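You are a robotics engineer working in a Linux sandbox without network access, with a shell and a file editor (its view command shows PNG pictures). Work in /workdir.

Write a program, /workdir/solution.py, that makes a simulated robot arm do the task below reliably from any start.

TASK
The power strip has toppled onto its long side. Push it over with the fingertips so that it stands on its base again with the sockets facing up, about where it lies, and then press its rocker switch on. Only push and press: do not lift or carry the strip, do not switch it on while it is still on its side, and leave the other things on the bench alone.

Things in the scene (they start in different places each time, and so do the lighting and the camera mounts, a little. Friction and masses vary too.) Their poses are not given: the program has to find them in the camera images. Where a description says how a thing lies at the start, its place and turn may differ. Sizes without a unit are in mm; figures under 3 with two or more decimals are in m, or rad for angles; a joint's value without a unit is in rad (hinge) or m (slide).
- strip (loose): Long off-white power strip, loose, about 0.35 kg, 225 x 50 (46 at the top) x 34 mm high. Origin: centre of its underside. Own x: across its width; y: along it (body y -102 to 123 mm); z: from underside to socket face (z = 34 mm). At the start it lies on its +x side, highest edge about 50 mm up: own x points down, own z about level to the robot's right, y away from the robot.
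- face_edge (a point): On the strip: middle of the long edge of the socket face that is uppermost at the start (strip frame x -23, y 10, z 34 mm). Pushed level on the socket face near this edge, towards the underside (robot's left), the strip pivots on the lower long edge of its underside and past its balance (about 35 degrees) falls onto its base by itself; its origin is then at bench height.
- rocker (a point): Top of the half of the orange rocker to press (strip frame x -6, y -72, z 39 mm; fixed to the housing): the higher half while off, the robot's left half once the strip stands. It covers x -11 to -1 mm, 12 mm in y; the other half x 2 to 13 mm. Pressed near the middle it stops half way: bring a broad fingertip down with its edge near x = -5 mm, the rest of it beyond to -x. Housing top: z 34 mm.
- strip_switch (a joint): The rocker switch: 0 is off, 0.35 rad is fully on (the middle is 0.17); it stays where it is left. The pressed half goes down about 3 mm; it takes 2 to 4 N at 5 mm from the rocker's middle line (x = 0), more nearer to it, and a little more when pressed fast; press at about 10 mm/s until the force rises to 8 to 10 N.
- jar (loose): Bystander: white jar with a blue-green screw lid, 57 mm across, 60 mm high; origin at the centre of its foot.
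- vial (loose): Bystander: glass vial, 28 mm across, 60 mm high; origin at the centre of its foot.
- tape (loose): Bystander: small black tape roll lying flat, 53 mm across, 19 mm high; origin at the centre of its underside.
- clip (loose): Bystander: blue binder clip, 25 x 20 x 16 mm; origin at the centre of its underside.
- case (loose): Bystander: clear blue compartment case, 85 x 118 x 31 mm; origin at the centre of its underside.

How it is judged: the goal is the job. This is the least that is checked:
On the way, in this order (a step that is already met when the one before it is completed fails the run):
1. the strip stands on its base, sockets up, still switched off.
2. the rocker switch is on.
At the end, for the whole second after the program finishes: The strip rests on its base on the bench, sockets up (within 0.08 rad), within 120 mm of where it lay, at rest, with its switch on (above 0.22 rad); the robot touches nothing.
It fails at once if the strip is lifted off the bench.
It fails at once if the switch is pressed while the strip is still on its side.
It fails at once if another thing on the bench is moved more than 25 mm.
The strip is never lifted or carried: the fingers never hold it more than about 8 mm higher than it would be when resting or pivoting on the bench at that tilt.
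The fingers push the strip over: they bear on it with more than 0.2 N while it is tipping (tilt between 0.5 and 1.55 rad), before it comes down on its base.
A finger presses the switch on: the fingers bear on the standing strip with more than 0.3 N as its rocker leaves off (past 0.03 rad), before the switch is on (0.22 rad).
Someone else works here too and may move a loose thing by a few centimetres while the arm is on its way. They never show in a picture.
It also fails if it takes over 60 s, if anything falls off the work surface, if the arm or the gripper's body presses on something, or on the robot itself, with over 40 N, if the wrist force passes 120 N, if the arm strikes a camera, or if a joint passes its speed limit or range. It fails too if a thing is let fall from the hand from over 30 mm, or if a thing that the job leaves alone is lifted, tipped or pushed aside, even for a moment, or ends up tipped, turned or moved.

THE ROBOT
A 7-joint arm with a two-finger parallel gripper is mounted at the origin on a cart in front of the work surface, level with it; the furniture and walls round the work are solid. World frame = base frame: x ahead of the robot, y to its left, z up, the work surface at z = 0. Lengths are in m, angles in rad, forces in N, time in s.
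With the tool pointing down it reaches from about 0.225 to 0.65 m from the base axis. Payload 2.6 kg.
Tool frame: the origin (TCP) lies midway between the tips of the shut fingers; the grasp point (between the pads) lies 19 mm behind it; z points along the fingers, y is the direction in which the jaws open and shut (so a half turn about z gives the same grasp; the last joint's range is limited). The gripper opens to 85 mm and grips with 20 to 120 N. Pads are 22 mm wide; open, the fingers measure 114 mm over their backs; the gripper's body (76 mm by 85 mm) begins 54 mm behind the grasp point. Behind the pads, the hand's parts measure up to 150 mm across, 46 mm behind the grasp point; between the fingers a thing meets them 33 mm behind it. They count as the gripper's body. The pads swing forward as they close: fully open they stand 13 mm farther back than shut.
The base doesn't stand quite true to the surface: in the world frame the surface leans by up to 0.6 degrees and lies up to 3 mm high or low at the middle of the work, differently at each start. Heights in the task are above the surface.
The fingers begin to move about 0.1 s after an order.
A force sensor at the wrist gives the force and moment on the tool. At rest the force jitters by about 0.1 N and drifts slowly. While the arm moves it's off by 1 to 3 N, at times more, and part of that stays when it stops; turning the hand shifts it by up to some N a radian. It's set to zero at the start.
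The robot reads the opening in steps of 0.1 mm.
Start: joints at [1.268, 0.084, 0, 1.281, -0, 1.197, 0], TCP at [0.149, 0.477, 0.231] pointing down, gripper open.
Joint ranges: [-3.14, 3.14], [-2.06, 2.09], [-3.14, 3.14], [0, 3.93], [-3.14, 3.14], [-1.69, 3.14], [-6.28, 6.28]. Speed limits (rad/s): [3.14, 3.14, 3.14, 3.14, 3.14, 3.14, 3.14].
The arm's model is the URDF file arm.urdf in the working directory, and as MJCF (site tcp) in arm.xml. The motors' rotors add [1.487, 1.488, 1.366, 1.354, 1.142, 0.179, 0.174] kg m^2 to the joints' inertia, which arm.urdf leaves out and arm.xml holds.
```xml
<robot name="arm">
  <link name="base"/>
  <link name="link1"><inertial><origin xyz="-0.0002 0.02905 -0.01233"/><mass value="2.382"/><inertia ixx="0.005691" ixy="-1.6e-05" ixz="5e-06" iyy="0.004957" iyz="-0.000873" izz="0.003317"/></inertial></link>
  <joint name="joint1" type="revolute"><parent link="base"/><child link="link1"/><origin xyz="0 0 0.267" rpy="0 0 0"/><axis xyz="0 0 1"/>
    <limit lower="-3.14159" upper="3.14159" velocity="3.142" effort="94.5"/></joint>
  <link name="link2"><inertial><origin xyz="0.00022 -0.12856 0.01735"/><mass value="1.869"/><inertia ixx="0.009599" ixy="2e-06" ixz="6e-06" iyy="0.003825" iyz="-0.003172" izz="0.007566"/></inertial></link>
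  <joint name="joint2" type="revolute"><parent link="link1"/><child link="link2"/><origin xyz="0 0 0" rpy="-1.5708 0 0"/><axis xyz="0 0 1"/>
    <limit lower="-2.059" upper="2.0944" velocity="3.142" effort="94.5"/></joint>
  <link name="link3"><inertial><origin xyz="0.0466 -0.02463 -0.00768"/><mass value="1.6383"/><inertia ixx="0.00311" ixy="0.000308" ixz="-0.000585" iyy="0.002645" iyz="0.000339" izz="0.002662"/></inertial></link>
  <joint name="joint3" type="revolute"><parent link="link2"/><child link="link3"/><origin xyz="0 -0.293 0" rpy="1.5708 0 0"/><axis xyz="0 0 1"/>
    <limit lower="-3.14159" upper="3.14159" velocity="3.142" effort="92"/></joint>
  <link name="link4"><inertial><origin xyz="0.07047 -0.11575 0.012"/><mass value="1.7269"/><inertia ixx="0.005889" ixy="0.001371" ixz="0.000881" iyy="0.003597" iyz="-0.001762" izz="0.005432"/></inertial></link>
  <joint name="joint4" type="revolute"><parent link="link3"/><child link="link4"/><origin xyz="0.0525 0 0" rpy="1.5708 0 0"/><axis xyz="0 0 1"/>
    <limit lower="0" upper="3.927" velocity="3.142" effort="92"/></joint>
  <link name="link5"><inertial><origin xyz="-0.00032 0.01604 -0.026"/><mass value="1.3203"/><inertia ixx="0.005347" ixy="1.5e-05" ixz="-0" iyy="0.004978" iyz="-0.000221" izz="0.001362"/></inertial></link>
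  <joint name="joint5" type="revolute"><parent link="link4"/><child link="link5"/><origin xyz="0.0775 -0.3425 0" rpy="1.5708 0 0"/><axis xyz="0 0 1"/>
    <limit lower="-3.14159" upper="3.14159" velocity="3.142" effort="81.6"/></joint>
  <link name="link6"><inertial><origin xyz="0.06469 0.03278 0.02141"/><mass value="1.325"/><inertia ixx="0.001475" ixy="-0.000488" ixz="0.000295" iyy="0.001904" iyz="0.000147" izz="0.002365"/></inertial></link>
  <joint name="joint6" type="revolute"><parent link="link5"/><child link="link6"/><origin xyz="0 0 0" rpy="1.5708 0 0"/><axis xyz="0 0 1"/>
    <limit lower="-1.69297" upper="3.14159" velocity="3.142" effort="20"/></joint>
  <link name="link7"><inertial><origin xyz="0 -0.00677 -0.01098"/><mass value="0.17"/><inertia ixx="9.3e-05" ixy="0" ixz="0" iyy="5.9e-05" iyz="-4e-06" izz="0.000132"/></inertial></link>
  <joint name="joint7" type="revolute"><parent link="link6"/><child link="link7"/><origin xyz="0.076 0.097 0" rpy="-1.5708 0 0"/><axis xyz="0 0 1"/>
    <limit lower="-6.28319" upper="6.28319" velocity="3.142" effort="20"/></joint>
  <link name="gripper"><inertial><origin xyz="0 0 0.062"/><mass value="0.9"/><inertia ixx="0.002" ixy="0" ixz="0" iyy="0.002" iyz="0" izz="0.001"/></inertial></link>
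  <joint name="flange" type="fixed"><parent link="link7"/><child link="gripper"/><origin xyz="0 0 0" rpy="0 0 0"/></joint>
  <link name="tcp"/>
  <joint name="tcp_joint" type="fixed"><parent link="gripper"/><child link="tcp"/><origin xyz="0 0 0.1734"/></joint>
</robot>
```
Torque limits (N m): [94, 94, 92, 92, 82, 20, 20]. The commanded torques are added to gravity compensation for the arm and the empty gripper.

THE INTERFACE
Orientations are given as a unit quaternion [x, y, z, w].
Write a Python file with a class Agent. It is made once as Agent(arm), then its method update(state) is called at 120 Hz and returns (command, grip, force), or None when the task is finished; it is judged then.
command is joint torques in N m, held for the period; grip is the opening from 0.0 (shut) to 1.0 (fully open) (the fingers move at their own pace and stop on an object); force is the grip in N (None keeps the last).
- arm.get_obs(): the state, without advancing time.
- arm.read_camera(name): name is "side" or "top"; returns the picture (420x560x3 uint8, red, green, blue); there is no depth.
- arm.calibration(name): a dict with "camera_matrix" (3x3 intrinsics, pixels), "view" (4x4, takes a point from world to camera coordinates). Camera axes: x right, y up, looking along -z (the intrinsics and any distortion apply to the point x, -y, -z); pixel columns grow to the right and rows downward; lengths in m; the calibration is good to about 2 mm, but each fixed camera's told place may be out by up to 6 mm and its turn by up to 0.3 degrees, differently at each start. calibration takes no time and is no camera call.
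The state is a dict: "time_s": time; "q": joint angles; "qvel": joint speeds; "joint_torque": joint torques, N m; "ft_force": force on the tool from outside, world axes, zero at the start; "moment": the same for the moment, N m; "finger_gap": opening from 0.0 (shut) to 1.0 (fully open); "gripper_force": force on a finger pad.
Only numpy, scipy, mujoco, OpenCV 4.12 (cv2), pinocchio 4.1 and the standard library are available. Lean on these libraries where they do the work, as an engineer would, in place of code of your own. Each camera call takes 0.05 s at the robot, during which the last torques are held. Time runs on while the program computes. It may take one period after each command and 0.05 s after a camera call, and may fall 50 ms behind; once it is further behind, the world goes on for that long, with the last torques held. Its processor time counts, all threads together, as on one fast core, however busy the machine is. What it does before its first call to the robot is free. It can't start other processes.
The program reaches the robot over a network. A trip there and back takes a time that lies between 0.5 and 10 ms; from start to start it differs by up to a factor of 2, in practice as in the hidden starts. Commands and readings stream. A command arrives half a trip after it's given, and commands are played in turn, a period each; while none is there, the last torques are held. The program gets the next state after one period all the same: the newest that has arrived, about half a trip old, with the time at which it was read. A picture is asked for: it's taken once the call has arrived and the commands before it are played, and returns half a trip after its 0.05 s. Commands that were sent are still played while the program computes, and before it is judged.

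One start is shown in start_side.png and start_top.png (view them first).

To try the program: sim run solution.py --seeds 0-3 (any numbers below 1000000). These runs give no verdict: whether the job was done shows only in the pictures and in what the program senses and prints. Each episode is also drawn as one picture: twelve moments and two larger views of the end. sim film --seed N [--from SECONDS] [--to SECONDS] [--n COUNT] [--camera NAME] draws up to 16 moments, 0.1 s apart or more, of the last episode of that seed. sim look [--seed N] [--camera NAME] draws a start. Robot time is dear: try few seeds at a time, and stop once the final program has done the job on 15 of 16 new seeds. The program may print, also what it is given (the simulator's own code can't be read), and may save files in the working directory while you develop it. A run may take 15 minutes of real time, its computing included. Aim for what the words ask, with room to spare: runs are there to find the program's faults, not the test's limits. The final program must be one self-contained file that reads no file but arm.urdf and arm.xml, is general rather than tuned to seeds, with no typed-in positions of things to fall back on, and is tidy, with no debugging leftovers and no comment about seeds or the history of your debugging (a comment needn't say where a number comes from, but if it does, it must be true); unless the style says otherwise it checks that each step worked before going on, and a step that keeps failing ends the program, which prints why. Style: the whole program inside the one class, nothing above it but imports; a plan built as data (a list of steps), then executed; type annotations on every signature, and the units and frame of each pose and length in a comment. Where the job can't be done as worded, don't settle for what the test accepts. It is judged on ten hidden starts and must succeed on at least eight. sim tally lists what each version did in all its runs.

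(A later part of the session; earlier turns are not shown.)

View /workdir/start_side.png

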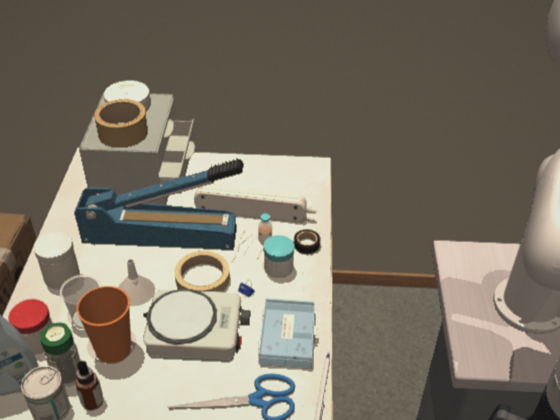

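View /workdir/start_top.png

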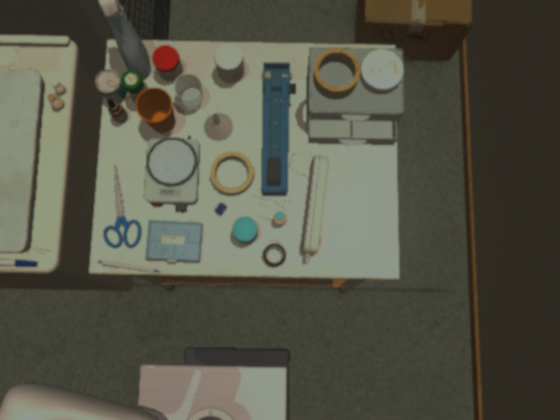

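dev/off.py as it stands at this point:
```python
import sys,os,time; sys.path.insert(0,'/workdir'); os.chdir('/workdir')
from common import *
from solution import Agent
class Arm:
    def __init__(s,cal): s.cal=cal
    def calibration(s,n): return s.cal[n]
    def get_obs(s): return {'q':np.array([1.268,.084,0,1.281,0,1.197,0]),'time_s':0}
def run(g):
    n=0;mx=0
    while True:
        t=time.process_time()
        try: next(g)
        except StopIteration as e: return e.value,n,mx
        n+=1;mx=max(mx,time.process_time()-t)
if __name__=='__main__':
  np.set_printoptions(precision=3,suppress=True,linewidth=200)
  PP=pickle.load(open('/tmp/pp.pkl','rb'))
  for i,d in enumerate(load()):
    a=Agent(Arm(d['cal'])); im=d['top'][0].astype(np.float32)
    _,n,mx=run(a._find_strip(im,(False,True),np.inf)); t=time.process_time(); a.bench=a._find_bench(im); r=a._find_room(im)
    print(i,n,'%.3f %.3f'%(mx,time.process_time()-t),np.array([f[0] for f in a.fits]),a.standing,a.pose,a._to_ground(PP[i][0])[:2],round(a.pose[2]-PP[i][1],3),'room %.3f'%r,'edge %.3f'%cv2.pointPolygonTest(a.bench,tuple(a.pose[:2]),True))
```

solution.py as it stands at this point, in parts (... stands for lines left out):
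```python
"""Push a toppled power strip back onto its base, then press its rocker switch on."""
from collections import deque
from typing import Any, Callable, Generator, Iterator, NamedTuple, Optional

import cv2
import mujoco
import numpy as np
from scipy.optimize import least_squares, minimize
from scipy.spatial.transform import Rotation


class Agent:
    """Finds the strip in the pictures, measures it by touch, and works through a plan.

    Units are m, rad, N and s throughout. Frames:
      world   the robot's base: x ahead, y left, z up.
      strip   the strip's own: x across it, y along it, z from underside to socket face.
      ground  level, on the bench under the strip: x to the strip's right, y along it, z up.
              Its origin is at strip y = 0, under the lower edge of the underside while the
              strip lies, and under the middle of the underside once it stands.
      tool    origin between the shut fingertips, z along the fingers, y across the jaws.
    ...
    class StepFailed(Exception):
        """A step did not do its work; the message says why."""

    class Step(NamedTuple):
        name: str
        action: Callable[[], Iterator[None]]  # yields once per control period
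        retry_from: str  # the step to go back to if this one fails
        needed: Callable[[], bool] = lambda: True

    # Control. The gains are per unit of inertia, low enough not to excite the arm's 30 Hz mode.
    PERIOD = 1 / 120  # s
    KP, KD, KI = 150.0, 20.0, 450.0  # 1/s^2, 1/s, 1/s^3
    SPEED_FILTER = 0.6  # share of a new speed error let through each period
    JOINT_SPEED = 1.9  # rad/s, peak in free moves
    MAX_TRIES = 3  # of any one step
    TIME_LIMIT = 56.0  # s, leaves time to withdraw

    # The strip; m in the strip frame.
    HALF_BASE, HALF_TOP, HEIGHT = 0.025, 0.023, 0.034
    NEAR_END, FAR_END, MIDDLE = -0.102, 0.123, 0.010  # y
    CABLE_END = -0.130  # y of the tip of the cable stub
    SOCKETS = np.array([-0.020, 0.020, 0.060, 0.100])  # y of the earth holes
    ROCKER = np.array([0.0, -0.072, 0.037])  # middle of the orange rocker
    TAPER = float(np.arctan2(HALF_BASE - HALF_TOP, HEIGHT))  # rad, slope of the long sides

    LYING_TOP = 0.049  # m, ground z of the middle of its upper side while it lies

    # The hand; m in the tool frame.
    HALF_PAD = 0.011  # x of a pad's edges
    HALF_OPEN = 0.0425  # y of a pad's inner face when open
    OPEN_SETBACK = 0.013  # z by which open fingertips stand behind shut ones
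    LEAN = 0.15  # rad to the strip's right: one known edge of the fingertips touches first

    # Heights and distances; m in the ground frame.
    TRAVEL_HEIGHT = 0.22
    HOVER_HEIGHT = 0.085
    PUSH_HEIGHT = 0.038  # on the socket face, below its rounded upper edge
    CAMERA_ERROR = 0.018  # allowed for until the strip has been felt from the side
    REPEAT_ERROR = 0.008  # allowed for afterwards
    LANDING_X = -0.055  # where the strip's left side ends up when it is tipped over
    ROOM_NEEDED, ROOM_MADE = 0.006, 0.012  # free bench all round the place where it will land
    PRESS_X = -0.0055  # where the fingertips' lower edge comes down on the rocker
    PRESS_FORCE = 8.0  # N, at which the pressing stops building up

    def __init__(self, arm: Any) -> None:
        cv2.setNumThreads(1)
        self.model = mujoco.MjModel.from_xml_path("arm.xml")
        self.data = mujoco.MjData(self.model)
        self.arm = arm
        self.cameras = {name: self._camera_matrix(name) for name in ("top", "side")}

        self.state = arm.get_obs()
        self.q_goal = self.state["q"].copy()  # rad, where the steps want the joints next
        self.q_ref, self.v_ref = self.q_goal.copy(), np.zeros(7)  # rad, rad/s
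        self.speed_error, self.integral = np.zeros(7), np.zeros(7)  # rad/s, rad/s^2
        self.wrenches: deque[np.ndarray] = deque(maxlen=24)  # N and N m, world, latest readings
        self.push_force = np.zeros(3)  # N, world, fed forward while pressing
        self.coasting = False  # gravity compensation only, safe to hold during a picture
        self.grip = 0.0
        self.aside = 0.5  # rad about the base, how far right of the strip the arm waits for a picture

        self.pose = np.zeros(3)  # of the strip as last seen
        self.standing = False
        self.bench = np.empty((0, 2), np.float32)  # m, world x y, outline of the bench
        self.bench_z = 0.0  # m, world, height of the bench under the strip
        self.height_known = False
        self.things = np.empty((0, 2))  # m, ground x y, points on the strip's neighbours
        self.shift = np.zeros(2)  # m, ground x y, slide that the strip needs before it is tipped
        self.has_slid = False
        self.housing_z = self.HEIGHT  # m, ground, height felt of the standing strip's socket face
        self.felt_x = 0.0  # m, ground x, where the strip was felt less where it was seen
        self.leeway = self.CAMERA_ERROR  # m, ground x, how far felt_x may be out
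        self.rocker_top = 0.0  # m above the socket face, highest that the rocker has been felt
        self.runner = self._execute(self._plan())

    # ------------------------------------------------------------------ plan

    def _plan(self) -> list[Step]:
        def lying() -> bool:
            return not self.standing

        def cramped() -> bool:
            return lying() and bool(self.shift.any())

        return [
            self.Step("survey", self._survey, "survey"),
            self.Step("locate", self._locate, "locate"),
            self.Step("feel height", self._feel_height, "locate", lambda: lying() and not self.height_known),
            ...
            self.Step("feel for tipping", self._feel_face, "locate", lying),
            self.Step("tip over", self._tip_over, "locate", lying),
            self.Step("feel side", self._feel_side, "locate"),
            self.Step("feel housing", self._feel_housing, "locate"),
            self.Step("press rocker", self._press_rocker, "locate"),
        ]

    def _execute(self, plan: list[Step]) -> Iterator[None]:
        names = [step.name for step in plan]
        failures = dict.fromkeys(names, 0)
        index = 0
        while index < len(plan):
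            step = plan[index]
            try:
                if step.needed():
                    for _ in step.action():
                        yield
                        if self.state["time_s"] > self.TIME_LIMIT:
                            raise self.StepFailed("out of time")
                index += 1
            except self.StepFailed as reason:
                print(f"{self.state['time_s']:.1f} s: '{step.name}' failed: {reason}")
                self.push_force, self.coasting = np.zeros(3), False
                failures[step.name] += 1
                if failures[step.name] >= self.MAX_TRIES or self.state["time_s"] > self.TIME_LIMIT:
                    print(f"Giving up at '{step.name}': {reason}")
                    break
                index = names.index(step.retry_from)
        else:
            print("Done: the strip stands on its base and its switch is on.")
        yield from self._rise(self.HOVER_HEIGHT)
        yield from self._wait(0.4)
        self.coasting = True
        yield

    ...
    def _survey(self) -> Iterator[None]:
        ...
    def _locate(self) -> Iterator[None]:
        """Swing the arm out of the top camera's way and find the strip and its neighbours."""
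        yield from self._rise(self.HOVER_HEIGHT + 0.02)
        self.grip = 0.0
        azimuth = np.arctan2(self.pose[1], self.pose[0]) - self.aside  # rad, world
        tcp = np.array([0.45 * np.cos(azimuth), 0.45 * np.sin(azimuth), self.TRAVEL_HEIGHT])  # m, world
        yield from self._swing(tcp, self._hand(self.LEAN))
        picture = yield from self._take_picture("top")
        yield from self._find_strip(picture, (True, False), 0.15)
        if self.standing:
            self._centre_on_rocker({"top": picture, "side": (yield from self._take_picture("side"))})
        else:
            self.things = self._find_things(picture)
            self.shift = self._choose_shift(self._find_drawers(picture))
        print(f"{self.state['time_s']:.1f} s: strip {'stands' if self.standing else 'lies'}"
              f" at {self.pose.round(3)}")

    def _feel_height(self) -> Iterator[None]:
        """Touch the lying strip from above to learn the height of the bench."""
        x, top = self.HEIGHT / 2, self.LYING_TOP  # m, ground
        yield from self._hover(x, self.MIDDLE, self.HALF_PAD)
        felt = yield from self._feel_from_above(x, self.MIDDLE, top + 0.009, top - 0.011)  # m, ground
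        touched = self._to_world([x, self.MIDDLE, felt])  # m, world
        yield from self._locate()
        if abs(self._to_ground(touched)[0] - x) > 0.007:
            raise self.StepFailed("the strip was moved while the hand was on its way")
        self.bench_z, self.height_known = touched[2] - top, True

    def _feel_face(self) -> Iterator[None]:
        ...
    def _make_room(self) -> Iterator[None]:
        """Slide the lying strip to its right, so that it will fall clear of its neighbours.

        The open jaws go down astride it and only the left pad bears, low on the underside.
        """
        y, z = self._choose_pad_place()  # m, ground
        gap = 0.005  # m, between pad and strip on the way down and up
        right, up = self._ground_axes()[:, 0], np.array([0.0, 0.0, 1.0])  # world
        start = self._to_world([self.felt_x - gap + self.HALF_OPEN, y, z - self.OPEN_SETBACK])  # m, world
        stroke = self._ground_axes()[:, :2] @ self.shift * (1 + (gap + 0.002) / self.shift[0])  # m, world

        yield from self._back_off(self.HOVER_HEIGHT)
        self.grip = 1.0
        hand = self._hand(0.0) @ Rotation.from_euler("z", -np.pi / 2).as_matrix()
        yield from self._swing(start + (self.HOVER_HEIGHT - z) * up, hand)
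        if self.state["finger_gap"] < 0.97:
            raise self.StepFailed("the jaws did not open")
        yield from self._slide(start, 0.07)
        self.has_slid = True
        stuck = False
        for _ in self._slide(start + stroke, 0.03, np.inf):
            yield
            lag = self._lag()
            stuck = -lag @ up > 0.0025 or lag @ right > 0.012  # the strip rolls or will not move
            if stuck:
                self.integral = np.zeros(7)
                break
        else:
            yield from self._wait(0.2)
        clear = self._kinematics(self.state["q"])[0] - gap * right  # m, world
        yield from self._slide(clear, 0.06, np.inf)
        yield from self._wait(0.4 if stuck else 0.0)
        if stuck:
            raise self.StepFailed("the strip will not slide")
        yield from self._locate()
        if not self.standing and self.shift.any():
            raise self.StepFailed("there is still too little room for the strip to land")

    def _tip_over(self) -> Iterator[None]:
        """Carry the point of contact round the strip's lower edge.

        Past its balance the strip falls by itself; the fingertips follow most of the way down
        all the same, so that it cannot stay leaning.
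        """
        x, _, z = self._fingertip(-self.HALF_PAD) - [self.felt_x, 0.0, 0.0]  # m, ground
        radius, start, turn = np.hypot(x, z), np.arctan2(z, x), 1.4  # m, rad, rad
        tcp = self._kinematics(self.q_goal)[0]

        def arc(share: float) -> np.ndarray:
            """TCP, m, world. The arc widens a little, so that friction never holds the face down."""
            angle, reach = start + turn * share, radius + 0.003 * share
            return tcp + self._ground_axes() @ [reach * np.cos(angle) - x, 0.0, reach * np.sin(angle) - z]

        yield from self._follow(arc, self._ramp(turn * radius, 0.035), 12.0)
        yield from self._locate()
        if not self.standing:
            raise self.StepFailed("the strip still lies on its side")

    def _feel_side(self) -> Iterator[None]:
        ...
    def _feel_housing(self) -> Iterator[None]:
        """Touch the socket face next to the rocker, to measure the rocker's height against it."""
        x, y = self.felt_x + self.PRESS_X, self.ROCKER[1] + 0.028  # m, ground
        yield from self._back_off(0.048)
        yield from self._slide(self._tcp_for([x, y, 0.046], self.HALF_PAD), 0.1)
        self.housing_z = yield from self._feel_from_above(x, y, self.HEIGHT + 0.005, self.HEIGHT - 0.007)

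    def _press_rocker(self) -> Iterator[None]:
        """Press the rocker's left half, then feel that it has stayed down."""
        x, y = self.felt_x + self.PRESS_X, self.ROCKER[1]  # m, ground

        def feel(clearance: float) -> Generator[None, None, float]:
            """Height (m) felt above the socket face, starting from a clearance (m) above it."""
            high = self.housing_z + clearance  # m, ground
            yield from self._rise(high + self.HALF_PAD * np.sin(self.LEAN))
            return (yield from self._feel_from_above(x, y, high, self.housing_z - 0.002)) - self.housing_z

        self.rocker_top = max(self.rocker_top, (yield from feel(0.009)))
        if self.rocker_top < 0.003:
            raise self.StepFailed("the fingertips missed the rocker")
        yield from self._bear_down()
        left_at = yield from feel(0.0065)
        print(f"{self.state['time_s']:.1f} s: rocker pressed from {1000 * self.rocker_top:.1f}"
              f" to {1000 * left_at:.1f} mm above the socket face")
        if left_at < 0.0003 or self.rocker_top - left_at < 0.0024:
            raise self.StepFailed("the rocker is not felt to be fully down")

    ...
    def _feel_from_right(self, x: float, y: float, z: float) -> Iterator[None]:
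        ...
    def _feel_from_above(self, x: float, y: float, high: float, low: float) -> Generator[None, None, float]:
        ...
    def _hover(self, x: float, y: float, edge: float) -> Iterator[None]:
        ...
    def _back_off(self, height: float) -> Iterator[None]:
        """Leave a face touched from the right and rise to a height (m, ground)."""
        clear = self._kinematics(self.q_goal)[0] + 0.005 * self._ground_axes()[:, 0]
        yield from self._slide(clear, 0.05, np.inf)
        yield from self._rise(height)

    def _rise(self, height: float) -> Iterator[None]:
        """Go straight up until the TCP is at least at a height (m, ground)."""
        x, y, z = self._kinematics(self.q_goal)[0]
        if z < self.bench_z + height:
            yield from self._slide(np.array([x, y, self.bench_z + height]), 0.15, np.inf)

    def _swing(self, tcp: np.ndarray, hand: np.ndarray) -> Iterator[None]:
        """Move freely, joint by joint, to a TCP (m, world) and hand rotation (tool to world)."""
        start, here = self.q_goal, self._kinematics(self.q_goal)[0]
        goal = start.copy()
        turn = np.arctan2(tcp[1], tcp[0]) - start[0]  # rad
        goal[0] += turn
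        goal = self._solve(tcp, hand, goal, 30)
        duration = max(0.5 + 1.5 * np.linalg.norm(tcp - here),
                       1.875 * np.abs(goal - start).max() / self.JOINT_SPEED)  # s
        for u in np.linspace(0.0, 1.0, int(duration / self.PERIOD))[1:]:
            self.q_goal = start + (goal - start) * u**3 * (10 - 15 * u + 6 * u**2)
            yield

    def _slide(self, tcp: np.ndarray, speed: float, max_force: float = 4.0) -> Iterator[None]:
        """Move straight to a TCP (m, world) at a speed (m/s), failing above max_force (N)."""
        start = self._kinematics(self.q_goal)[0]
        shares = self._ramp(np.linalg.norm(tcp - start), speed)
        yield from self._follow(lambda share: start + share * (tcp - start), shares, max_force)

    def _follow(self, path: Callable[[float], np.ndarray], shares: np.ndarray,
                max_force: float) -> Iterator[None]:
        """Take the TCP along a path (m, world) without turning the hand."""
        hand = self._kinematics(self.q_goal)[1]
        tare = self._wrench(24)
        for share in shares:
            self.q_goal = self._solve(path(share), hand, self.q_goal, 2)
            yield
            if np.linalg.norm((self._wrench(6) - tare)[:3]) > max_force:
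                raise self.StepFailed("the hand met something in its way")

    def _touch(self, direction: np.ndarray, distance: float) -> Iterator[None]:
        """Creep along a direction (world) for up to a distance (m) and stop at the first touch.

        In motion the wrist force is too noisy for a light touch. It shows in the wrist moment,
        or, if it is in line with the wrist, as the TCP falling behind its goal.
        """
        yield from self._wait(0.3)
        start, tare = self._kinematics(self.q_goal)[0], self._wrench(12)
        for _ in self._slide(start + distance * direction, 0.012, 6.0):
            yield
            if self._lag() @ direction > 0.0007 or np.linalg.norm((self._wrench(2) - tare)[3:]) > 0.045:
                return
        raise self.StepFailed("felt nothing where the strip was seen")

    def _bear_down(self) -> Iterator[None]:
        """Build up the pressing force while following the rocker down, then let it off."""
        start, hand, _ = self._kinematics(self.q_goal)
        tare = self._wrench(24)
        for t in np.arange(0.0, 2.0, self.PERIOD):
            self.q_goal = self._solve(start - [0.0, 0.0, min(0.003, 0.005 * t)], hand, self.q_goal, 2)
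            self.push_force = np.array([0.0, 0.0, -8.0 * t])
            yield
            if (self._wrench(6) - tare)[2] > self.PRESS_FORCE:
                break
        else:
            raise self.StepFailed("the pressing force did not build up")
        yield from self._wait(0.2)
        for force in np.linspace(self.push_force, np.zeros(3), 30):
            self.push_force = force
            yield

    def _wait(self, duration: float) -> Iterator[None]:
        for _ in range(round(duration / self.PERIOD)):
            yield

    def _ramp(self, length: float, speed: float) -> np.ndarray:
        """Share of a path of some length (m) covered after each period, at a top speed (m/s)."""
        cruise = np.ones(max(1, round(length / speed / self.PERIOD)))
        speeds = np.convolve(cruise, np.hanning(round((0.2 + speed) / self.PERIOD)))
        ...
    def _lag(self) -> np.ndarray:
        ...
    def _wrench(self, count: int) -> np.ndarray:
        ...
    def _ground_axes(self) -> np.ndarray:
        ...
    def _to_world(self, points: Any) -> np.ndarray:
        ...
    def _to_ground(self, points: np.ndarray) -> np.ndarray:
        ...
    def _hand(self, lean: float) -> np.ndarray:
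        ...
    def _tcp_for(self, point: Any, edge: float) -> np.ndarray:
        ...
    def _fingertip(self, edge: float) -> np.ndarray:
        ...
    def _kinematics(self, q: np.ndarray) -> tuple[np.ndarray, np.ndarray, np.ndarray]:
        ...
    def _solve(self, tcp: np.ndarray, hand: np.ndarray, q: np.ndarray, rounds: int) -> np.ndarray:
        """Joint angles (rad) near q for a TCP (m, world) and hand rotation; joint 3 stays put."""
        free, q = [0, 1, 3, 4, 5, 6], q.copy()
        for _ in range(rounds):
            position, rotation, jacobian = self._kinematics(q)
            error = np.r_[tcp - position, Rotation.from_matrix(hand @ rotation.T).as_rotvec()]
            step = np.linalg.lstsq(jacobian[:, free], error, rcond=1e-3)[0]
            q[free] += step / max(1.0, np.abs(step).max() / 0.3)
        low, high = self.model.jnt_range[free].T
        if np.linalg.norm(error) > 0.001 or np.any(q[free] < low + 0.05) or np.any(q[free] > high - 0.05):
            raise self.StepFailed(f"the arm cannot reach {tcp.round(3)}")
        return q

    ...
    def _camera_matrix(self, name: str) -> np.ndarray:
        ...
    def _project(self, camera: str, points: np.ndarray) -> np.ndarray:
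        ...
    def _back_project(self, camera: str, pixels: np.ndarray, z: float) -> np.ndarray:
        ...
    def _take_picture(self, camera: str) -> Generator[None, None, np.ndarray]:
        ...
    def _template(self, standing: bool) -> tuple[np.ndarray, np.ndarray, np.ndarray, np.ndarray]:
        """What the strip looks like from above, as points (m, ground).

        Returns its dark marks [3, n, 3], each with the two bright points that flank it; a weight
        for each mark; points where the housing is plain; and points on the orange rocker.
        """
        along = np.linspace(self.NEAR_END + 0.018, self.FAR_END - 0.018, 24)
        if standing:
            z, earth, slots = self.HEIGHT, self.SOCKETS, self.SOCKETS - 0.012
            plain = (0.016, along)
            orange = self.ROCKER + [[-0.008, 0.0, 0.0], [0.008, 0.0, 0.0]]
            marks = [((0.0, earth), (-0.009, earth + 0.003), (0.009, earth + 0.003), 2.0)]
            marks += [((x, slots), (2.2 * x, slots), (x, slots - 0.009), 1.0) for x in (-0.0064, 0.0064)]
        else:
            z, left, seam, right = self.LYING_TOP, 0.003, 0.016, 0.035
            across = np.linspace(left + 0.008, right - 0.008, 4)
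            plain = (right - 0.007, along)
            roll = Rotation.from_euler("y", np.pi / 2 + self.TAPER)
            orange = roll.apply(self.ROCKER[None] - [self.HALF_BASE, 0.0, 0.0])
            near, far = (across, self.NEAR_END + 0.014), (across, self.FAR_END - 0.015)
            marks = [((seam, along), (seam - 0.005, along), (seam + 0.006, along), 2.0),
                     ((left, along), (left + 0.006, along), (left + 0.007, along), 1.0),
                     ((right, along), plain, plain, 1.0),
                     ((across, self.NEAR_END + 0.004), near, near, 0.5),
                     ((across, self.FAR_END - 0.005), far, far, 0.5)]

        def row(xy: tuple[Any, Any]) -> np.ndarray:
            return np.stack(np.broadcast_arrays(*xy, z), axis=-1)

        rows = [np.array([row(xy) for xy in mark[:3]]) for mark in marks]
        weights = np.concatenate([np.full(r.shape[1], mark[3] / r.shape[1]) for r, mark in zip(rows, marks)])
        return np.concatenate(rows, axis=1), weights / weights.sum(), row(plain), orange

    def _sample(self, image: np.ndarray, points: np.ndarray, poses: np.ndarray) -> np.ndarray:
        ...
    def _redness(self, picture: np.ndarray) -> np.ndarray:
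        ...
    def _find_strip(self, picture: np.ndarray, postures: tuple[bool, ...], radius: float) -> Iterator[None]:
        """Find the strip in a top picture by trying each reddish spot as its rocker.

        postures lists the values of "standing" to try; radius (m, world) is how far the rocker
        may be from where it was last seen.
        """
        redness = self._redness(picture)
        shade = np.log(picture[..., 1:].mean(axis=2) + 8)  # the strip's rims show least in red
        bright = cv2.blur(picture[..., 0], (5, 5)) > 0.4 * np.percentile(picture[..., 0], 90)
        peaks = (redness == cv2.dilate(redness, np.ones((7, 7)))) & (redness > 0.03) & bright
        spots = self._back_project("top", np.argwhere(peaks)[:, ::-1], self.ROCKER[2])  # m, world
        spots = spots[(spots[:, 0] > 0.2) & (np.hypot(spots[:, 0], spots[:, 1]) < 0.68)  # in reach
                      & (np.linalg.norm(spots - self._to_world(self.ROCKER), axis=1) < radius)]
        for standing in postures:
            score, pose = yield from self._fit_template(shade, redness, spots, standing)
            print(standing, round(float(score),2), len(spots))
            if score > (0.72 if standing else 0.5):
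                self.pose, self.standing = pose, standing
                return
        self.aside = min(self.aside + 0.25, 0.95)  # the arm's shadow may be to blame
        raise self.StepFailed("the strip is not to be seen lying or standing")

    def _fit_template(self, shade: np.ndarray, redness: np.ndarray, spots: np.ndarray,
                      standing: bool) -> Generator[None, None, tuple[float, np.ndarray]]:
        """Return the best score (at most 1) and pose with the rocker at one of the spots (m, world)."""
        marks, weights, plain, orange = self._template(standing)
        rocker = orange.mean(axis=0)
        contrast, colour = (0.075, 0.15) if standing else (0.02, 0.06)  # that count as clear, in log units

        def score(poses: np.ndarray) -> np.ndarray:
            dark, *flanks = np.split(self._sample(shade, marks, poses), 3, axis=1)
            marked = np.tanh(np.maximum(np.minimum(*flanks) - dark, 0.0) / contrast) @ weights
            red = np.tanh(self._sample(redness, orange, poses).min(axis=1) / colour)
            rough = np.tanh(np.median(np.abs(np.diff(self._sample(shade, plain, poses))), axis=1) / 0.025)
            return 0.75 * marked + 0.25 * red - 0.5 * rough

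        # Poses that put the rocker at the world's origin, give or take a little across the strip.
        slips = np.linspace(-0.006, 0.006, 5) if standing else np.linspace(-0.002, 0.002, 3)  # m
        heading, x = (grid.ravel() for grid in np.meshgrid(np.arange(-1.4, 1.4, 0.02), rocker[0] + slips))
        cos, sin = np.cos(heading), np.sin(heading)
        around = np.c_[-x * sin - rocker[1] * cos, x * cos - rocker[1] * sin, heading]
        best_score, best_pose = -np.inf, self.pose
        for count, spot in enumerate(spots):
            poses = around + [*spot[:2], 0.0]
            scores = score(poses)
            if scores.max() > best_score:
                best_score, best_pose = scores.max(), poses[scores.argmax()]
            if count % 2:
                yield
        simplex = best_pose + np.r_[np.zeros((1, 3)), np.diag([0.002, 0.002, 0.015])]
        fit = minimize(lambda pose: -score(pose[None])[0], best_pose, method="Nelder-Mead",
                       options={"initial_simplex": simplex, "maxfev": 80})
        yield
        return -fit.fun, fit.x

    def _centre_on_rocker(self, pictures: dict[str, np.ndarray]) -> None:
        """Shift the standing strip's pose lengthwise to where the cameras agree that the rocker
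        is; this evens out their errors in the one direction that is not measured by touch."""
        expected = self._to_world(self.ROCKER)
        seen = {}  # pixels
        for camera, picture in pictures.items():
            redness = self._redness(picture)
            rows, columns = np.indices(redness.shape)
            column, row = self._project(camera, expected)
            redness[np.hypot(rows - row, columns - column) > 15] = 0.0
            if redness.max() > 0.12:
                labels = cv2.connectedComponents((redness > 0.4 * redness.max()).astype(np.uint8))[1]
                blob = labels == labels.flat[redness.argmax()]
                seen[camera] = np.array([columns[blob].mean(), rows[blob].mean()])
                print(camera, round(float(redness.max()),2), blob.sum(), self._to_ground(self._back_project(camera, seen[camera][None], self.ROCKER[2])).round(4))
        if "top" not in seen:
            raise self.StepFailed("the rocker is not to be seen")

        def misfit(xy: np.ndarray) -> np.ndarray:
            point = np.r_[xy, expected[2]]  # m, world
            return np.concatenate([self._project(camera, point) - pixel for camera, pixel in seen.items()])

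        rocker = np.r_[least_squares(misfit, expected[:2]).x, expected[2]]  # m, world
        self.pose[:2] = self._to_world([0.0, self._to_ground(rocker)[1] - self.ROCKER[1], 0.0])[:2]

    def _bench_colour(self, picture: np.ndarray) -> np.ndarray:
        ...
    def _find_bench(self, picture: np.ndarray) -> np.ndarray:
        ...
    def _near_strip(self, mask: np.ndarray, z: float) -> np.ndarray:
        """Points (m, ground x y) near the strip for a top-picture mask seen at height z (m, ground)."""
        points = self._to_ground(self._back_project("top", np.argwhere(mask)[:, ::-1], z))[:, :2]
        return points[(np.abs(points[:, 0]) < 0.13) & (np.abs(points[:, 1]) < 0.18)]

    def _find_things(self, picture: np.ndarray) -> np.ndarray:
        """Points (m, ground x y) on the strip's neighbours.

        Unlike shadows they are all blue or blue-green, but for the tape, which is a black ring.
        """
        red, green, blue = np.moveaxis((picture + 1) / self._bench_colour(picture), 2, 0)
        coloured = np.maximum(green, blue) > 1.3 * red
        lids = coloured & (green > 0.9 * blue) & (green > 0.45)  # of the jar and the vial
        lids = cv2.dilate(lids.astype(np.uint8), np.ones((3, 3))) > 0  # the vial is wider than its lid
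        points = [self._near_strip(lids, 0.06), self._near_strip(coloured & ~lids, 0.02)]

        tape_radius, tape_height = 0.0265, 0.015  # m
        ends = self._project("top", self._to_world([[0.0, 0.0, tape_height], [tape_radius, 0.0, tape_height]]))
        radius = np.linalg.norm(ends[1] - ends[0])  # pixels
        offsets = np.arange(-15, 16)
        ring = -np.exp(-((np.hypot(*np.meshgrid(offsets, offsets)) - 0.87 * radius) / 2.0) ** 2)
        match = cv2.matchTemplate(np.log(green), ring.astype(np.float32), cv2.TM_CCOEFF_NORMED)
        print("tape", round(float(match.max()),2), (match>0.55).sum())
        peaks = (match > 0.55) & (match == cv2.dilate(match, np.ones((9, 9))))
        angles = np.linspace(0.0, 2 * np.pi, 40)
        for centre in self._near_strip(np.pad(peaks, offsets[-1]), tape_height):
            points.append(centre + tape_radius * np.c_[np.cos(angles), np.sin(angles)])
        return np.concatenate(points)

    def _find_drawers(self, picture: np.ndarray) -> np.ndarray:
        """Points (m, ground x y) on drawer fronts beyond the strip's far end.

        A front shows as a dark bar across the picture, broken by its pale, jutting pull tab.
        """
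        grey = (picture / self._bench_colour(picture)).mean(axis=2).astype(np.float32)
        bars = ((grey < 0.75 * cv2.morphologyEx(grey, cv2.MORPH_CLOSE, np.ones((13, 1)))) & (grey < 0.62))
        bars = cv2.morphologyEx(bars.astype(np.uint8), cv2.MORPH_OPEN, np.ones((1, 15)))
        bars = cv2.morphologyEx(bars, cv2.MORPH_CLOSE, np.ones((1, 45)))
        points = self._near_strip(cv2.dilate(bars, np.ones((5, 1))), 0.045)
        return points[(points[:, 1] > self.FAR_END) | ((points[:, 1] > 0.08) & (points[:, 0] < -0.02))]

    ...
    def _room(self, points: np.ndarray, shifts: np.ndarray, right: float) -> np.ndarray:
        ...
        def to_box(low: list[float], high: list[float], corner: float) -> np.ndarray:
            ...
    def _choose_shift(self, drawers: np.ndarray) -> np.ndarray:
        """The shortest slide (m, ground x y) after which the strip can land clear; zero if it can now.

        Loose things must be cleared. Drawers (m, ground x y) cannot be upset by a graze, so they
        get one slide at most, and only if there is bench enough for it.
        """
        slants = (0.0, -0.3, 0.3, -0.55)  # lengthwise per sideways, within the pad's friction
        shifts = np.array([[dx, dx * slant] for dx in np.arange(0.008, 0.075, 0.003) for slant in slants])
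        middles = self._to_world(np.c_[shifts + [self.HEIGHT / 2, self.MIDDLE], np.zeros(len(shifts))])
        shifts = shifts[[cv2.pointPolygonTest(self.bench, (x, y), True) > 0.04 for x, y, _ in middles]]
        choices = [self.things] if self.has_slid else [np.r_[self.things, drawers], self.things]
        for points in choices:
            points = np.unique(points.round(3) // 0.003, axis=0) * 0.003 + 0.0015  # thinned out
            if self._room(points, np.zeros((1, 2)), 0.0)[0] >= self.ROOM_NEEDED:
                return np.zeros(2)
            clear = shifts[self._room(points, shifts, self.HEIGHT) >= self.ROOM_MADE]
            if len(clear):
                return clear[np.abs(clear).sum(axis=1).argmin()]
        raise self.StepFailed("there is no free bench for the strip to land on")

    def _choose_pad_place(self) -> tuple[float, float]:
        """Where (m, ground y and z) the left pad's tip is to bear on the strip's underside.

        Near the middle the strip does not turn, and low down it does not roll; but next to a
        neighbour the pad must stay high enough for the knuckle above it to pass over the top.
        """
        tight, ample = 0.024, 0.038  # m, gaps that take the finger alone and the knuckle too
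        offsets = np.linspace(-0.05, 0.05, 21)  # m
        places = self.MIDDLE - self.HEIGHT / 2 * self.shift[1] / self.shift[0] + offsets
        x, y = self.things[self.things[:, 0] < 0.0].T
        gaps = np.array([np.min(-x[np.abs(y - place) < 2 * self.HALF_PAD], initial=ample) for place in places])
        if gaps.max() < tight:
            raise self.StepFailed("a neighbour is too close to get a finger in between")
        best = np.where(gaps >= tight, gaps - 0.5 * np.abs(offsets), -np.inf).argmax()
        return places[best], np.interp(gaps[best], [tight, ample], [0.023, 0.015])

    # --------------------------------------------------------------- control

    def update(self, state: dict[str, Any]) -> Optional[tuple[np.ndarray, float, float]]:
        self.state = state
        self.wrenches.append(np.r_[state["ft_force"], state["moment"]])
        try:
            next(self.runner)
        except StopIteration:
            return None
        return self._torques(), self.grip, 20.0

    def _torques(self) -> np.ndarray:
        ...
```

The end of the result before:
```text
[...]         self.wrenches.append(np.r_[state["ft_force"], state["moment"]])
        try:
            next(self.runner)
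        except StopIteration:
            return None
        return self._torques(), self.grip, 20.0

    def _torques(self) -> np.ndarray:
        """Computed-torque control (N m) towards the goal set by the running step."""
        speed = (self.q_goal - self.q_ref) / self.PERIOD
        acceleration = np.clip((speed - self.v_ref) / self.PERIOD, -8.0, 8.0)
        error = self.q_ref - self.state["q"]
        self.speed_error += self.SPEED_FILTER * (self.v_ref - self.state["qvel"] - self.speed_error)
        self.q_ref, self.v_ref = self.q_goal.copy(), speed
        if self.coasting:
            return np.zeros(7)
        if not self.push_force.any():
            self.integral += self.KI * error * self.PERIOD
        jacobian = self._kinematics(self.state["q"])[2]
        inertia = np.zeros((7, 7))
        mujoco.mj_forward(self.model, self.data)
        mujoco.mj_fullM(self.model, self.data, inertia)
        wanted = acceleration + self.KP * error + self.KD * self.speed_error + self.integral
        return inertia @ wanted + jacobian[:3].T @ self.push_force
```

```bash
cd /workdir; python - <<'E'
s=open('solution.py').read()
def rep(a,b):
    global s
    assert s.count(a)==1,a
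    s=s.replace(a,b)
def between(a,b,new):
    global s
    i=s.index(a); j=s.index(b,i); s=s[:i]+new+s[j:]
import re
s=s[s.index("from collections"):]
rep('''    """Finds the strip in the pictures, measures it by touch, and works through a plan.

''','''    """Pushes a toppled power strip back onto its base, then presses its rocker switch on.

    The cameras find the strip and its neighbours to about a centimetre; light touches give the
    rest. If a neighbour stands where the strip would land, the strip is first slid away from it.

''')
# debugging prints
s=re.sub(r"\n +print\((standing, round|camera, round|\"tape\"|'felt_x').*","",s)
rep("        needed: Callable[[], bool] = lambda: True\n","        needed: Optional[Callable[[], bool]] = None  # None: always\n")
rep("if step.needed():","if step.needed is None or step.needed():")
rep("lambda: lying() and not self.height_known","unmeasured")
rep('''        def cramped() -> bool:''','''        def unmeasured() -> bool:
            return lying() and not self.height_known

        def cramped() -> bool:''')
rep('''long sides

    LYING_TOP = 0.049  # m, ground z of the middle of its upper side while it lies
''','''long sides
''')
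rep('''    TRAVEL_HEIGHT = 0.22
    HOVER_HEIGHT = 0.085
''','''    LYING_TOP = 0.049  # middle of the lying strip's upper side
    TRAVEL_HEIGHT = 0.22  # of the TCP in wide swings
    HOVER_HEIGHT = 0.085  # of the fingertips, above the strip and its neighbours
''')
rep("    PRESS_FORCE = 8.0  # N, at which the pressing stops building up\n","\n    PRESS_FORCE = 8.0  # N, at which the pressing stops building up\n")
rep("        self.grip = 0.0\n        self.aside","        self.grip = 0.0  # 0 shut, 1 open\n        self.aside")
rep("np.zeros(3)  # of the strip as last seen","np.zeros(3)  # m, m, rad, world, of the strip as last seen")
rep('''    def _execute(self, plan: list[Step]) -> Iterator[None]:
''','''    def _execute(self, plan: list[Step]) -> Iterator[None]:
        """Work through the plan, going back after a failure, and lift the hand clear at the end."""
''')
rep("self._rise(self.HOVER_HEIGHT + 0.02)","self._rise(self.HOVER_HEIGHT + 0.02)  # m, ground; open fingers clear as well")
rep("(True, False), 0.15)","(True, False), 0.15)  # m, world")
rep('''"""Touch the lying strip from above to learn the height of the bench."""''','''"""Touch the lying strip from above to learn the bench's height; see that it has not moved."""''')
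rep("- x) > 0.007:","- x) > 0.007:  # m, ground x")
rep('''        start = self._to_world([self.felt_x - gap + self.HALF_OPEN, y, z - self.OPEN_SETBACK])  # m, world
        stroke = self._ground_axes()[:, :2] @ self.shift * (1 + (gap + 0.002) / self.shift[0])  # m, world
''','''        # The TCP beside the strip, and its stroke, which also crosses the gap; m, world.
        start = self._to_world([self.felt_x - gap + self.HALF_OPEN, y, z - self.OPEN_SETBACK])
        stroke = self._ground_axes()[:, :2] @ self.shift * (1 + (gap + 0.002) / self.shift[0])
''')
rep("gap = 0.005  # m, between","gap = 0.005  # m, ground x, between")
rep("            lag = self._lag()\n","            lag = self._lag()  # m, world\n")
rep('''        yield from self._wait(0.4 if stuck else 0.0)
        if stuck:
''','''        if stuck:
            yield from self._wait(0.4)
''')
rep("        tcp = self._kinematics(self.q_goal)[0]\n\n        def arc","        tcp = self._kinematics(self.q_goal)[0]  # m, world\n\n        def arc")
rep("# m, rad, rad","# m, rad, rad, about ground y")
rep("radius + 0.003 * share\n","radius + 0.003 * share  # rad, m\n")
rep('''        yield from self._back_off(0.048)
        yield from self._slide(self._tcp_for([x, y, 0.046], self.HALF_PAD), 0.1)
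        self.housing_z = yield from self._feel_from_above(x, y, self.HEIGHT + 0.005, self.HEIGHT - 0.007)
''','''        over, high, low = self.HEIGHT + np.array([0.013, 0.005, -0.007])  # m, ground z
        yield from self._back_off(over + self.HALF_PAD * np.sin(self.LEAN))
        yield from self._slide(self._tcp_for([x, y, over], self.HALF_PAD), 0.1)
        self.housing_z = yield from self._feel_from_above(x, y, high, low)
''')
rep('''            high = self.housing_z + clearance  # m, ground
''','''            high, low = self.housing_z + clearance, self.housing_z - 0.002  # m, ground z
''')
rep("x, y, high, self.housing_z - 0.002)) - self.housing_z","x, y, high, low)) - self.housing_z")
rep('''        self.rocker_top = max(''','''        # Heights in m above the socket face: about 0.005 while off, 0.0015 when fully on.
        self.rocker_top = max(''')
rep("        clear = self._kinematics(self.q_goal)[0] + 0.005 * self._ground_axes()[:, 0]\n","        clear = self._kinematics(self.q_goal)[0] + 0.005 * self._ground_axes()[:, 0]  # m, world\n")
rep("        x, y, z = self._kinematics(self.q_goal)[0]\n","        x, y, z = self._kinematics(self.q_goal)[0]  # m, world\n")
rep("start, here = self.q_goal, self._kinematics(self.q_goal)[0]\n","start, here = self.q_goal, self._kinematics(self.q_goal)[0]  # rad; m, world\n")
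rep('''        turn = np.arctan2(tcp[1], tcp[0]) - start[0]  # rad
        goal[0] += turn
''','''        goal[0] = np.arctan2(tcp[1], tcp[0])
''')
rep("max_force: float = 4.0","max_force: float = 5.0")
rep('''        start = self._kinematics(self.q_goal)[0]
        shares = self._ramp(np.linalg.norm(tcp - start), speed)
        yield from self._follow(lambda share: start + share * (tcp - start), shares, max_force)
''','''        start = self._kinematics(self.q_goal)[0]  # m, world

        def line(share: float) -> np.ndarray:
            return start + share * (tcp - start)

        yield from self._follow(line, self._ramp(np.linalg.norm(tcp - start), speed), max_force)
''')
rep('''"""Take the TCP along a path (m, world) without turning the hand."""''','''"""Take the TCP along a path (m, world) without turning the hand, failing above max_force (N)."""''')
rep("self._kinematics(self.q_goal)[0], self._wrench(12)\n","self._kinematics(self.q_goal)[0], self._wrench(12)  # m, world; N and N m\n")
rep('''            if self._lag() @ direction > 0.0007 or np.linalg.norm((self._wrench(2) - tare)[3:]) > 0.045:
''','''            moment = np.linalg.norm((self._wrench(2) - tare)[3:])  # N m
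            if moment > 0.045 or self._lag() @ direction > 0.0007:  # N m; m, world
''')
rep("        start, hand, _ = self._kinematics(self.q_goal)\n","        start, hand, _ = self._kinematics(self.q_goal)  # m, world; tool to world\n")
rep('''            self.q_goal = self._solve(start - [0.0, 0.0, min(0.003, 0.005 * t)], hand, self.q_goal, 2)
''','''            depth = min(0.003, 0.005 * t)  # m, world z
            self.q_goal = self._solve(start - [0.0, 0.0, depth], hand, self.q_goal, 2)
''')
rep('''    def _wait(self, duration: float) -> Iterator[None]:
''','''    def _wait(self, duration: float) -> Iterator[None]:
        """Hold still for a duration (s)."""
''')
rep('''        if np.linalg.norm(error) > 0.001 or np.any(q[free] < low + 0.05) or np.any(q[free] > high - 0.05):
''','''        margin = np.minimum(q[free] - low, high - q[free]).min()  # rad
        if np.linalg.norm(error) > 0.001 or margin < 0.05:  # m and rad, world; rad
''')
rep("z, left, seam, right = self.LYING_TOP, 0.003, 0.016, 0.035\n","z, left, seam, right = self.LYING_TOP, 0.003, 0.016, 0.035  # the rims and the seam are dark\n")
rep('''        along = np.linspace(self.NEAR_END + 0.018''','''        # Each entry of marks: dark (x, y), its two bright flanks (x, y), weight; m, ground.
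        along = np.linspace(self.NEAR_END + 0.018''')
rep("(0.72 if standing else 0.5)","(0.68 if standing else 0.52)")
rep('''        contrast, colour = (0.075, 0.15) if standing else (0.02, 0.06)  # that count as clear, in log units
''','''        # In log units: the contrast and the redness that count as clear, and the lowest contrast
        # held against a pose (there are few sockets, and a shadow's edge can spoil one).
        contrast, colour, floor = (0.075, 0.15, 0.0) if standing else (0.02, 0.06, -np.inf)
''')
rep("np.minimum(*flanks) - dark, 0.0)","np.minimum(*flanks) - dark, floor)")
rep('''        simplex = best_pose + np.r_[np.zeros((1, 3)), np.diag([0.002, 0.002, 0.015])]
        fit = minimize(lambda pose: -score(pose[None])[0], best_pose, method="Nelder-Mead",
                       options={"initial_simplex": simplex, "maxfev": 80})
''','''
        def cost(pose: np.ndarray) -> float:
            return -score(pose[None])[0]

        simplex = best_pose + np.r_[np.zeros((1, 3)), np.diag([0.002, 0.002, 0.015])]  # m, m, rad, world
        fit = minimize(cost, best_pose, method="Nelder-Mead",
                       options={"initial_simplex": simplex, "maxfev": 80})
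''')
rep('''        heading, x = (grid.ravel() for grid in np.meshgrid(np.arange(-1.4, 1.4, 0.02), rocker[0] + slips))
''','''        headings = np.arange(-1.4, 1.4, 0.02)  # rad, world: the strip points away from the robot
        heading, x = (grid.ravel() for grid in np.meshgrid(headings, rocker[0] + slips))
''')
rep("0.002, 3)  # m\n","0.002, 3)  # m, ground x\n")
rep("        expected = self._to_world(self.ROCKER)\n","        expected = self._to_world(self.ROCKER)  # m, world\n")
rep("tape_radius, tape_height = 0.0265, 0.015  # m\n","tape_radius, tape_height = 0.0265, 0.015  # m, ground\n")
rep('''        ends = self._project("top", self._to_world([[0.0, 0.0, tape_height], [tape_radius, 0.0, tape_height]]))
        radius = np.linalg.norm(ends[1] - ends[0])  # pixels
''','''        spoke = self._to_world([[0.0, 0.0, tape_height], [tape_radius, 0.0, tape_height]])  # m, world
        radius = np.linalg.norm(np.diff(self._project("top", spoke), axis=0))  # pixels
''')
rep("        points = [self._near_strip(lids, 0.06), self._near_strip(coloured & ~lids, 0.02)]\n","        points = [self._near_strip(lids, 0.06), self._near_strip(coloured & ~lids, 0.02)]  # m, ground z\n")
rep("np.ones((5, 1))), 0.045)\n","np.ones((5, 1))), 0.045)  # m, ground z of the tab\n")
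rep('''        return points[(np.abs(points[:, 0]) < 0.13) & (np.abs(points[:, 1]) < 0.18)]
''','''        return points[np.all(np.abs(points) < [0.13, 0.18], axis=1)]  # m, ground x y
''')
rep('''        return points[(points[:, 1] > self.FAR_END) | ((points[:, 1] > 0.08) & (points[:, 0] < -0.02))]
''','''        x, y = points.T
        return points[(y > self.FAR_END) | ((y > 0.08) & (x < -0.02))]  # m, ground: not the strip's own shade
''')
between("        slants = (0.0,","    def _choose_pad_place",'''        def inside_bench(point: np.ndarray) -> float:
            """How far (m) a point (m, ground x y) is from the bench's edge; negative beyond it."""
            return cv2.pointPolygonTest(self.bench, tuple(self._to_world([*point, 0.0])[:2]), True)

        # After the slide the strip's middle must be well on the bench, and after the fall its rocker.
        middle = np.array([self.HEIGHT / 2, self.MIDDLE])  # m, ground x y
        rocker = np.array([self.LANDING_X / 2, self.ROCKER[1]])  # m, ground x y
        slants = (0.0, -0.3, 0.3, -0.55)  # lengthwise per sideways, within the pad's friction
        shifts = np.array([[dx, dx * slant] for dx in np.arange(0.008, 0.08, 0.003) for slant in slants])
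        shifts = shifts[[inside_bench(middle + shift) > 0.04 and inside_bench(rocker + shift) > -0.005
                         for shift in shifts]]  # m, ground x y

        aims = [(self.things, self.ROOM_MADE), (self.things, self.ROOM_NEEDED + 0.002)]  # m, ground
        if not self.has_slid:
            aims.insert(0, (np.r_[self.things, drawers], self.ROOM_MADE))
        for points, room in aims:
            points = np.unique(np.round(points / 0.003), axis=0) * 0.003  # thinned to a 3 mm grid
            if self._room(points, np.zeros((1, 2)), 0.0)[0] >= self.ROOM_NEEDED:
                return np.zeros(2)
            clear = shifts[self._room(points, shifts, self.HEIGHT) >= room]
            if len(clear):
                return clear[np.abs(clear).sum(axis=1).argmin()]
        raise self.StepFailed("there is no free bench for the strip to land on")

''')
rep("0.024, 0.038  # m, gaps","0.024, 0.038  # m, ground x, gaps")
rep("np.linspace(-0.05, 0.05, 21)  # m\n","np.linspace(-0.05, 0.05, 21)  # m, ground y, from the push through the middle\n")
rep('''optional''' if False else '''-> Optional[tuple[np.ndarray, float, float]]:
''','''-> Optional[tuple[np.ndarray, float, float]]:
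        """Advance the plan by one period; return torques (N m), opening and grip force (N)."""
''')
open('solution.py','w').write(s)
E
grep -n -e lambda -e 'print(' solution.py; awk 'length>115' solution.py | wc -l; wc -l solution.py; sed -n 270,420p solution.py
cd dev; cat > t7.py <<'E'
from off import *
a=Agent(Arm(load()[0]['cal']))
for yaw in(-.95,-.4,0,.3,.55):
  row=[]
  for x,y in((.44,-.2),(.5,-.36),(.54,-.3),(.54,-.37),(.56,-.38)):
    a.pose=np.array([x,y,yaw]); q=a.q_goal.copy(); p=a._tcp_for([.055,.01,.085],-.011); q[0]=np.arctan2(p[1],p[0])
    try: row.append(a._solve(p,a._hand(a.LEAN),q,30)[[3,5,6]].round(2))
    except Exception as e: row.append('X')
  print(yaw,*row)
E
python t7.py; python off2.py | cut -c1-150 | head -24
```

```text
142:                print(f"{self.state['time_s']:.1f} s: '{step.name}' failed: {reason}")
146:                    print(f"Giving up at '{step.name}': {reason}")
150:            print("Done: the strip stands on its base and its switch is on.")
178:        print(f"{self.state['time_s']:.1f} s: strip {'stands' if self.standing else 'lies'}"
286:        print(f"{self.state['time_s']:.1f} s: rocker pressed from {1000 * self.rocker_top:.1f}"
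633:        hull = max(hulls, key=lambda hull: cv2.pointPolygonTest(hull, pixel, True))
0
767 solution.py
    def _press_rocker(self) -> Iterator[None]:
        """Press the rocker's left half, then feel that it has stayed down."""
        x, y = self.felt_x + self.PRESS_X, self.ROCKER[1]  # m, ground

        def feel(clearance: float) -> Generator[None, None, float]:
            """Height (m) felt above the socket face, starting from a clearance (m) above it."""
            high, low = self.housing_z + clearance, self.housing_z - 0.002  # m, ground z
            yield from self._rise(high + self.HALF_PAD * np.sin(self.LEAN))
            return (yield from self._feel_from_above(x, y, high, low)) - self.housing_z

        # Heights in m above the socket face: about 0.005 while off, 0.0015 when fully on.
        self.rocker_top = max(self.rocker_top, (yield from feel(0.009)))
        if self.rocker_top < 0.003:
            raise self.StepFailed("the fingertips missed the rocker")
        yield from self._bear_down()
        left_at = yield from feel(0.0065)
        print(f"{self.state['time_s']:.1f} s: rocker pressed from {1000 * self.rocker_top:.1f}"
              f" to {1000 * left_at:.1f} mm above the socket face")
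        if left_at < 0.0003 or self.rocker_top - left_at < 0.0024:
            raise self.StepFailed("the rocker is not felt to be fully down")

    # ---------------------------------------------------------------- motion

    def _feel_from_right(self, x: float, y: float, z: float) -> Iterator[None]:
        """Go down beside a face seen at x, y, z (m, ground) and close in until it is felt."""
        start = x + self.felt_x + self.leeway  # m, ground
        distance, self.leeway = self.leeway + self.CAMERA_ERROR, self.CAMERA_ERROR
        yield from self._hover(start, y, -self.HALF_PAD)
        yield from self._slide(self._tcp_for([start, y, z], -self.HALF_PAD), 0.07)
        yield from self._touch(-self._ground_axes()[:, 0], distance)
        self.felt_x, self.leeway = self._fingertip(-self.HALF_PAD)[0] - x, self.REPEAT_ERROR

    def _feel_from_above(self, x: float, y: float, high: float, low: float) -> Generator[None, None, float]:
        """Return the height (m, ground) felt at x, y (m, ground), between high and low."""
        yield from self._slide(self._tcp_for([x, y, high], self.HALF_PAD), 0.06)
        yield from self._touch(np.array([0.0, 0.0, -1.0]), high - low)
        return self._fingertip(self.HALF_PAD)[2]

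    def _hover(self, x: float, y: float, edge: float) -> Iterator[None]:
        """Bring a fingertip edge (m, tool x) over x, y (m, ground)."""
        yield from self._swing(self._tcp_for([x, y, self.HOVER_HEIGHT], edge), self._hand(self.LEAN))

    def _back_off(self, height: float) -> Iterator[None]:
        """Leave a face touched from the right and rise to a height (m, ground)."""
        clear = self._kinematics(self.q_goal)[0] + 0.005 * self._ground_axes()[:, 0]  # m, world
        yield from self._slide(clear, 0.05, np.inf)
        yield from self._rise(height)

    def _rise(self, height: float) -> Iterator[None]:
        """Go straight up until the TCP is at least at a height (m, ground)."""
        x, y, z = self._kinematics(self.q_goal)[0]  # m, world
        if z < self.bench_z + height:
            yield from self._slide(np.array([x, y, self.bench_z + height]), 0.15, np.inf)

    def _swing(self, tcp: np.ndarray, hand: np.ndarray) -> Iterator[None]:
        """Move freely, joint by joint, to a TCP (m, world) and hand rotation (tool to world)."""
        start, here = self.q_goal, self._kinematics(self.q_goal)[0]  # rad; m, world
        goal = start.copy()
        goal[0] = np.arctan2(tcp[1], tcp[0])
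        goal = self._solve(tcp, hand, goal, 30)
        duration = max(0.5 + 1.5 * np.linalg.norm(tcp - here),
                       1.875 * np.abs(goal - start).max() / self.JOINT_SPEED)  # s
        for u in np.linspace(0.0, 1.0, int(duration / self.PERIOD))[1:]:
            self.q_goal = start + (goal - start) * u**3 * (10 - 15 * u + 6 * u**2)
            yield

    def _slide(self, tcp: np.ndarray, speed: float, max_force: float = 5.0) -> Iterator[None]:
        """Move straight to a TCP (m, world) at a speed (m/s), failing above max_force (N)."""
        start = self._kinematics(self.q_goal)[0]  # m, world

        def line(share: float) -> np.ndarray:
            return start + share * (tcp - start)

        yield from self._follow(line, self._ramp(np.linalg.norm(tcp - start), speed), max_force)

    def _follow(self, path: Callable[[float], np.ndarray], shares: np.ndarray,
                max_force: float) -> Iterator[None]:
        """Take the TCP along a path (m, world) without turning the hand, failing above max_force (N)."""
        hand = self._kinematics(self.q_goal)[1]
        tare = self._wrench(24)
        for share in shares:
            self.q_goal = self._solve(path(share), hand, self.q_goal, 2)
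            yield
            if np.linalg.norm((self._wrench(6) - tare)[:3]) > max_force:
                raise self.StepFailed("the hand met something in its way")

    def _touch(self, direction: np.ndarray, distance: float) -> Iterator[None]:
        """Creep along a direction (world) for up to a distance (m) and stop at the first touch.

        In motion the wrist force is too noisy for a light touch. It shows in the wrist moment,
        or, if it is in line with the wrist, as the TCP falling behind its goal.
        """
        yield from self._wait(0.3)
        start, tare = self._kinematics(self.q_goal)[0], self._wrench(12)  # m, world; N and N m
        for _ in self._slide(start + distance * direction, 0.012, 6.0):
            yield
            moment = np.linalg.norm((self._wrench(2) - tare)[3:])  # N m
            if moment > 0.045 or self._lag() @ direction > 0.0007:  # N m; m, world
                return
        raise self.StepFailed("felt nothing where the strip was seen")

    def _bear_down(self) -> Iterator[None]:
        """Build up the pressing force while following the rocker down, then let it off."""
        start, hand, _ = self._kinematics(self.q_goal)  # m, world; tool to world
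        tare = self._wrench(24)
        for t in np.arange(0.0, 2.0, self.PERIOD):
            depth = min(0.003, 0.005 * t)  # m, world z
            self.q_goal = self._solve(start - [0.0, 0.0, depth], hand, self.q_goal, 2)
            self.push_force = np.array([0.0, 0.0, -8.0 * t])
            yield
            if (self._wrench(6) - tare)[2] > self.PRESS_FORCE:
                break
        else:
            raise self.StepFailed("the pressing force did not build up")
        yield from self._wait(0.2)
        for force in np.linspace(self.push_force, np.zeros(3), 30):
            self.push_force = force
            yield

    def _wait(self, duration: float) -> Iterator[None]:
        """Hold still for a duration (s)."""
        for _ in range(round(duration / self.PERIOD)):
            yield

    def _ramp(self, length: float, speed: float) -> np.ndarray:
        """Share of a path of some length (m) covered after each period, at a top speed (m/s)."""
        cruise = np.ones(max(1, round(length / speed / self.PERIOD)))
        speeds = np.convolve(cruise, np.hanning(round((0.2 + speed) / self.PERIOD)))
        return np.cumsum(speeds) / speeds.sum()

    def _lag(self) -> np.ndarray:
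        """How far (m, world) the TCP is behind where it should be."""
        return self._kinematics(self.q_ref)[0] - self._kinematics(self.state["q"])[0]

    def _wrench(self, count: int) -> np.ndarray:
        """Wrist force and moment (N, N m, world), the mean of the latest readings."""
        return np.mean(list(self.wrenches)[-count:], axis=0)

    # -------------------------------------------------------------- geometry

    def _ground_axes(self) -> np.ndarray:
        """Rotation from ground to world."""
        return Rotation.from_euler("z", self.pose[2] - np.pi / 2).as_matrix()

    def _to_world(self, points: Any) -> np.ndarray:
        """Points (m) from ground to world."""
        return np.asarray(points) @ self._ground_axes().T + [*self.pose[:2], self.bench_z]

    def _to_ground(self, points: np.ndarray) -> np.ndarray:
        """Points (m) from world to ground."""
        return (points - [*self.pose[:2], self.bench_z]) @ self._ground_axes()
-0.95 [0.85 0.7  1.74] [1.52 0.93 1.63] [1.46 0.89 1.74] [1.72 1.01 1.68] [1.86 1.06 1.7 ]
-0.4 [1.09 0.85 1.22] [1.87 1.16 1.13] [1.8  1.11 1.24] [2.18 1.29 1.18] [2.52 1.43 1.21]
0 [1.25 0.96 0.89] [2.17 1.34 0.8 ] [2.09 1.29 0.9 ] X X
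0.3 [1.35 1.02 0.66] [2.42 1.48 0.56] [2.34 1.43 0.65] X X
0.55 [1.42 1.07 0.47] X [2.65 1.58 0.45] X X
0  False [ 0.488 -0.313 -0.366] room 0.062 drawer 0.018 [0. 0.] t 0.011 0.010
1  False [ 0.5   -0.322 -0.572] room inf drawer 0.017 [0. 0.] t 0.009 0.010
2  False [ 0.482 -0.32  -0.52 ] room inf drawer 0.036 [0. 0.] t 0.009 0.010
3  False [ 0.506 -0.225 -0.205] room 0.018 drawer 0.008 [0. 0.] t 0.008 0.011
Traceback (most recent call last):
  File "/workdir/dev/off2.py", line 16, in <module>
    if a.shift.any(): r+=' pad %.3f'%a._choose_pad_place()
                         ~~~~~~~~~~~^~~~~~~~~~~~~~~~~~~~~~
TypeError: not all arguments converted during string formatting
```

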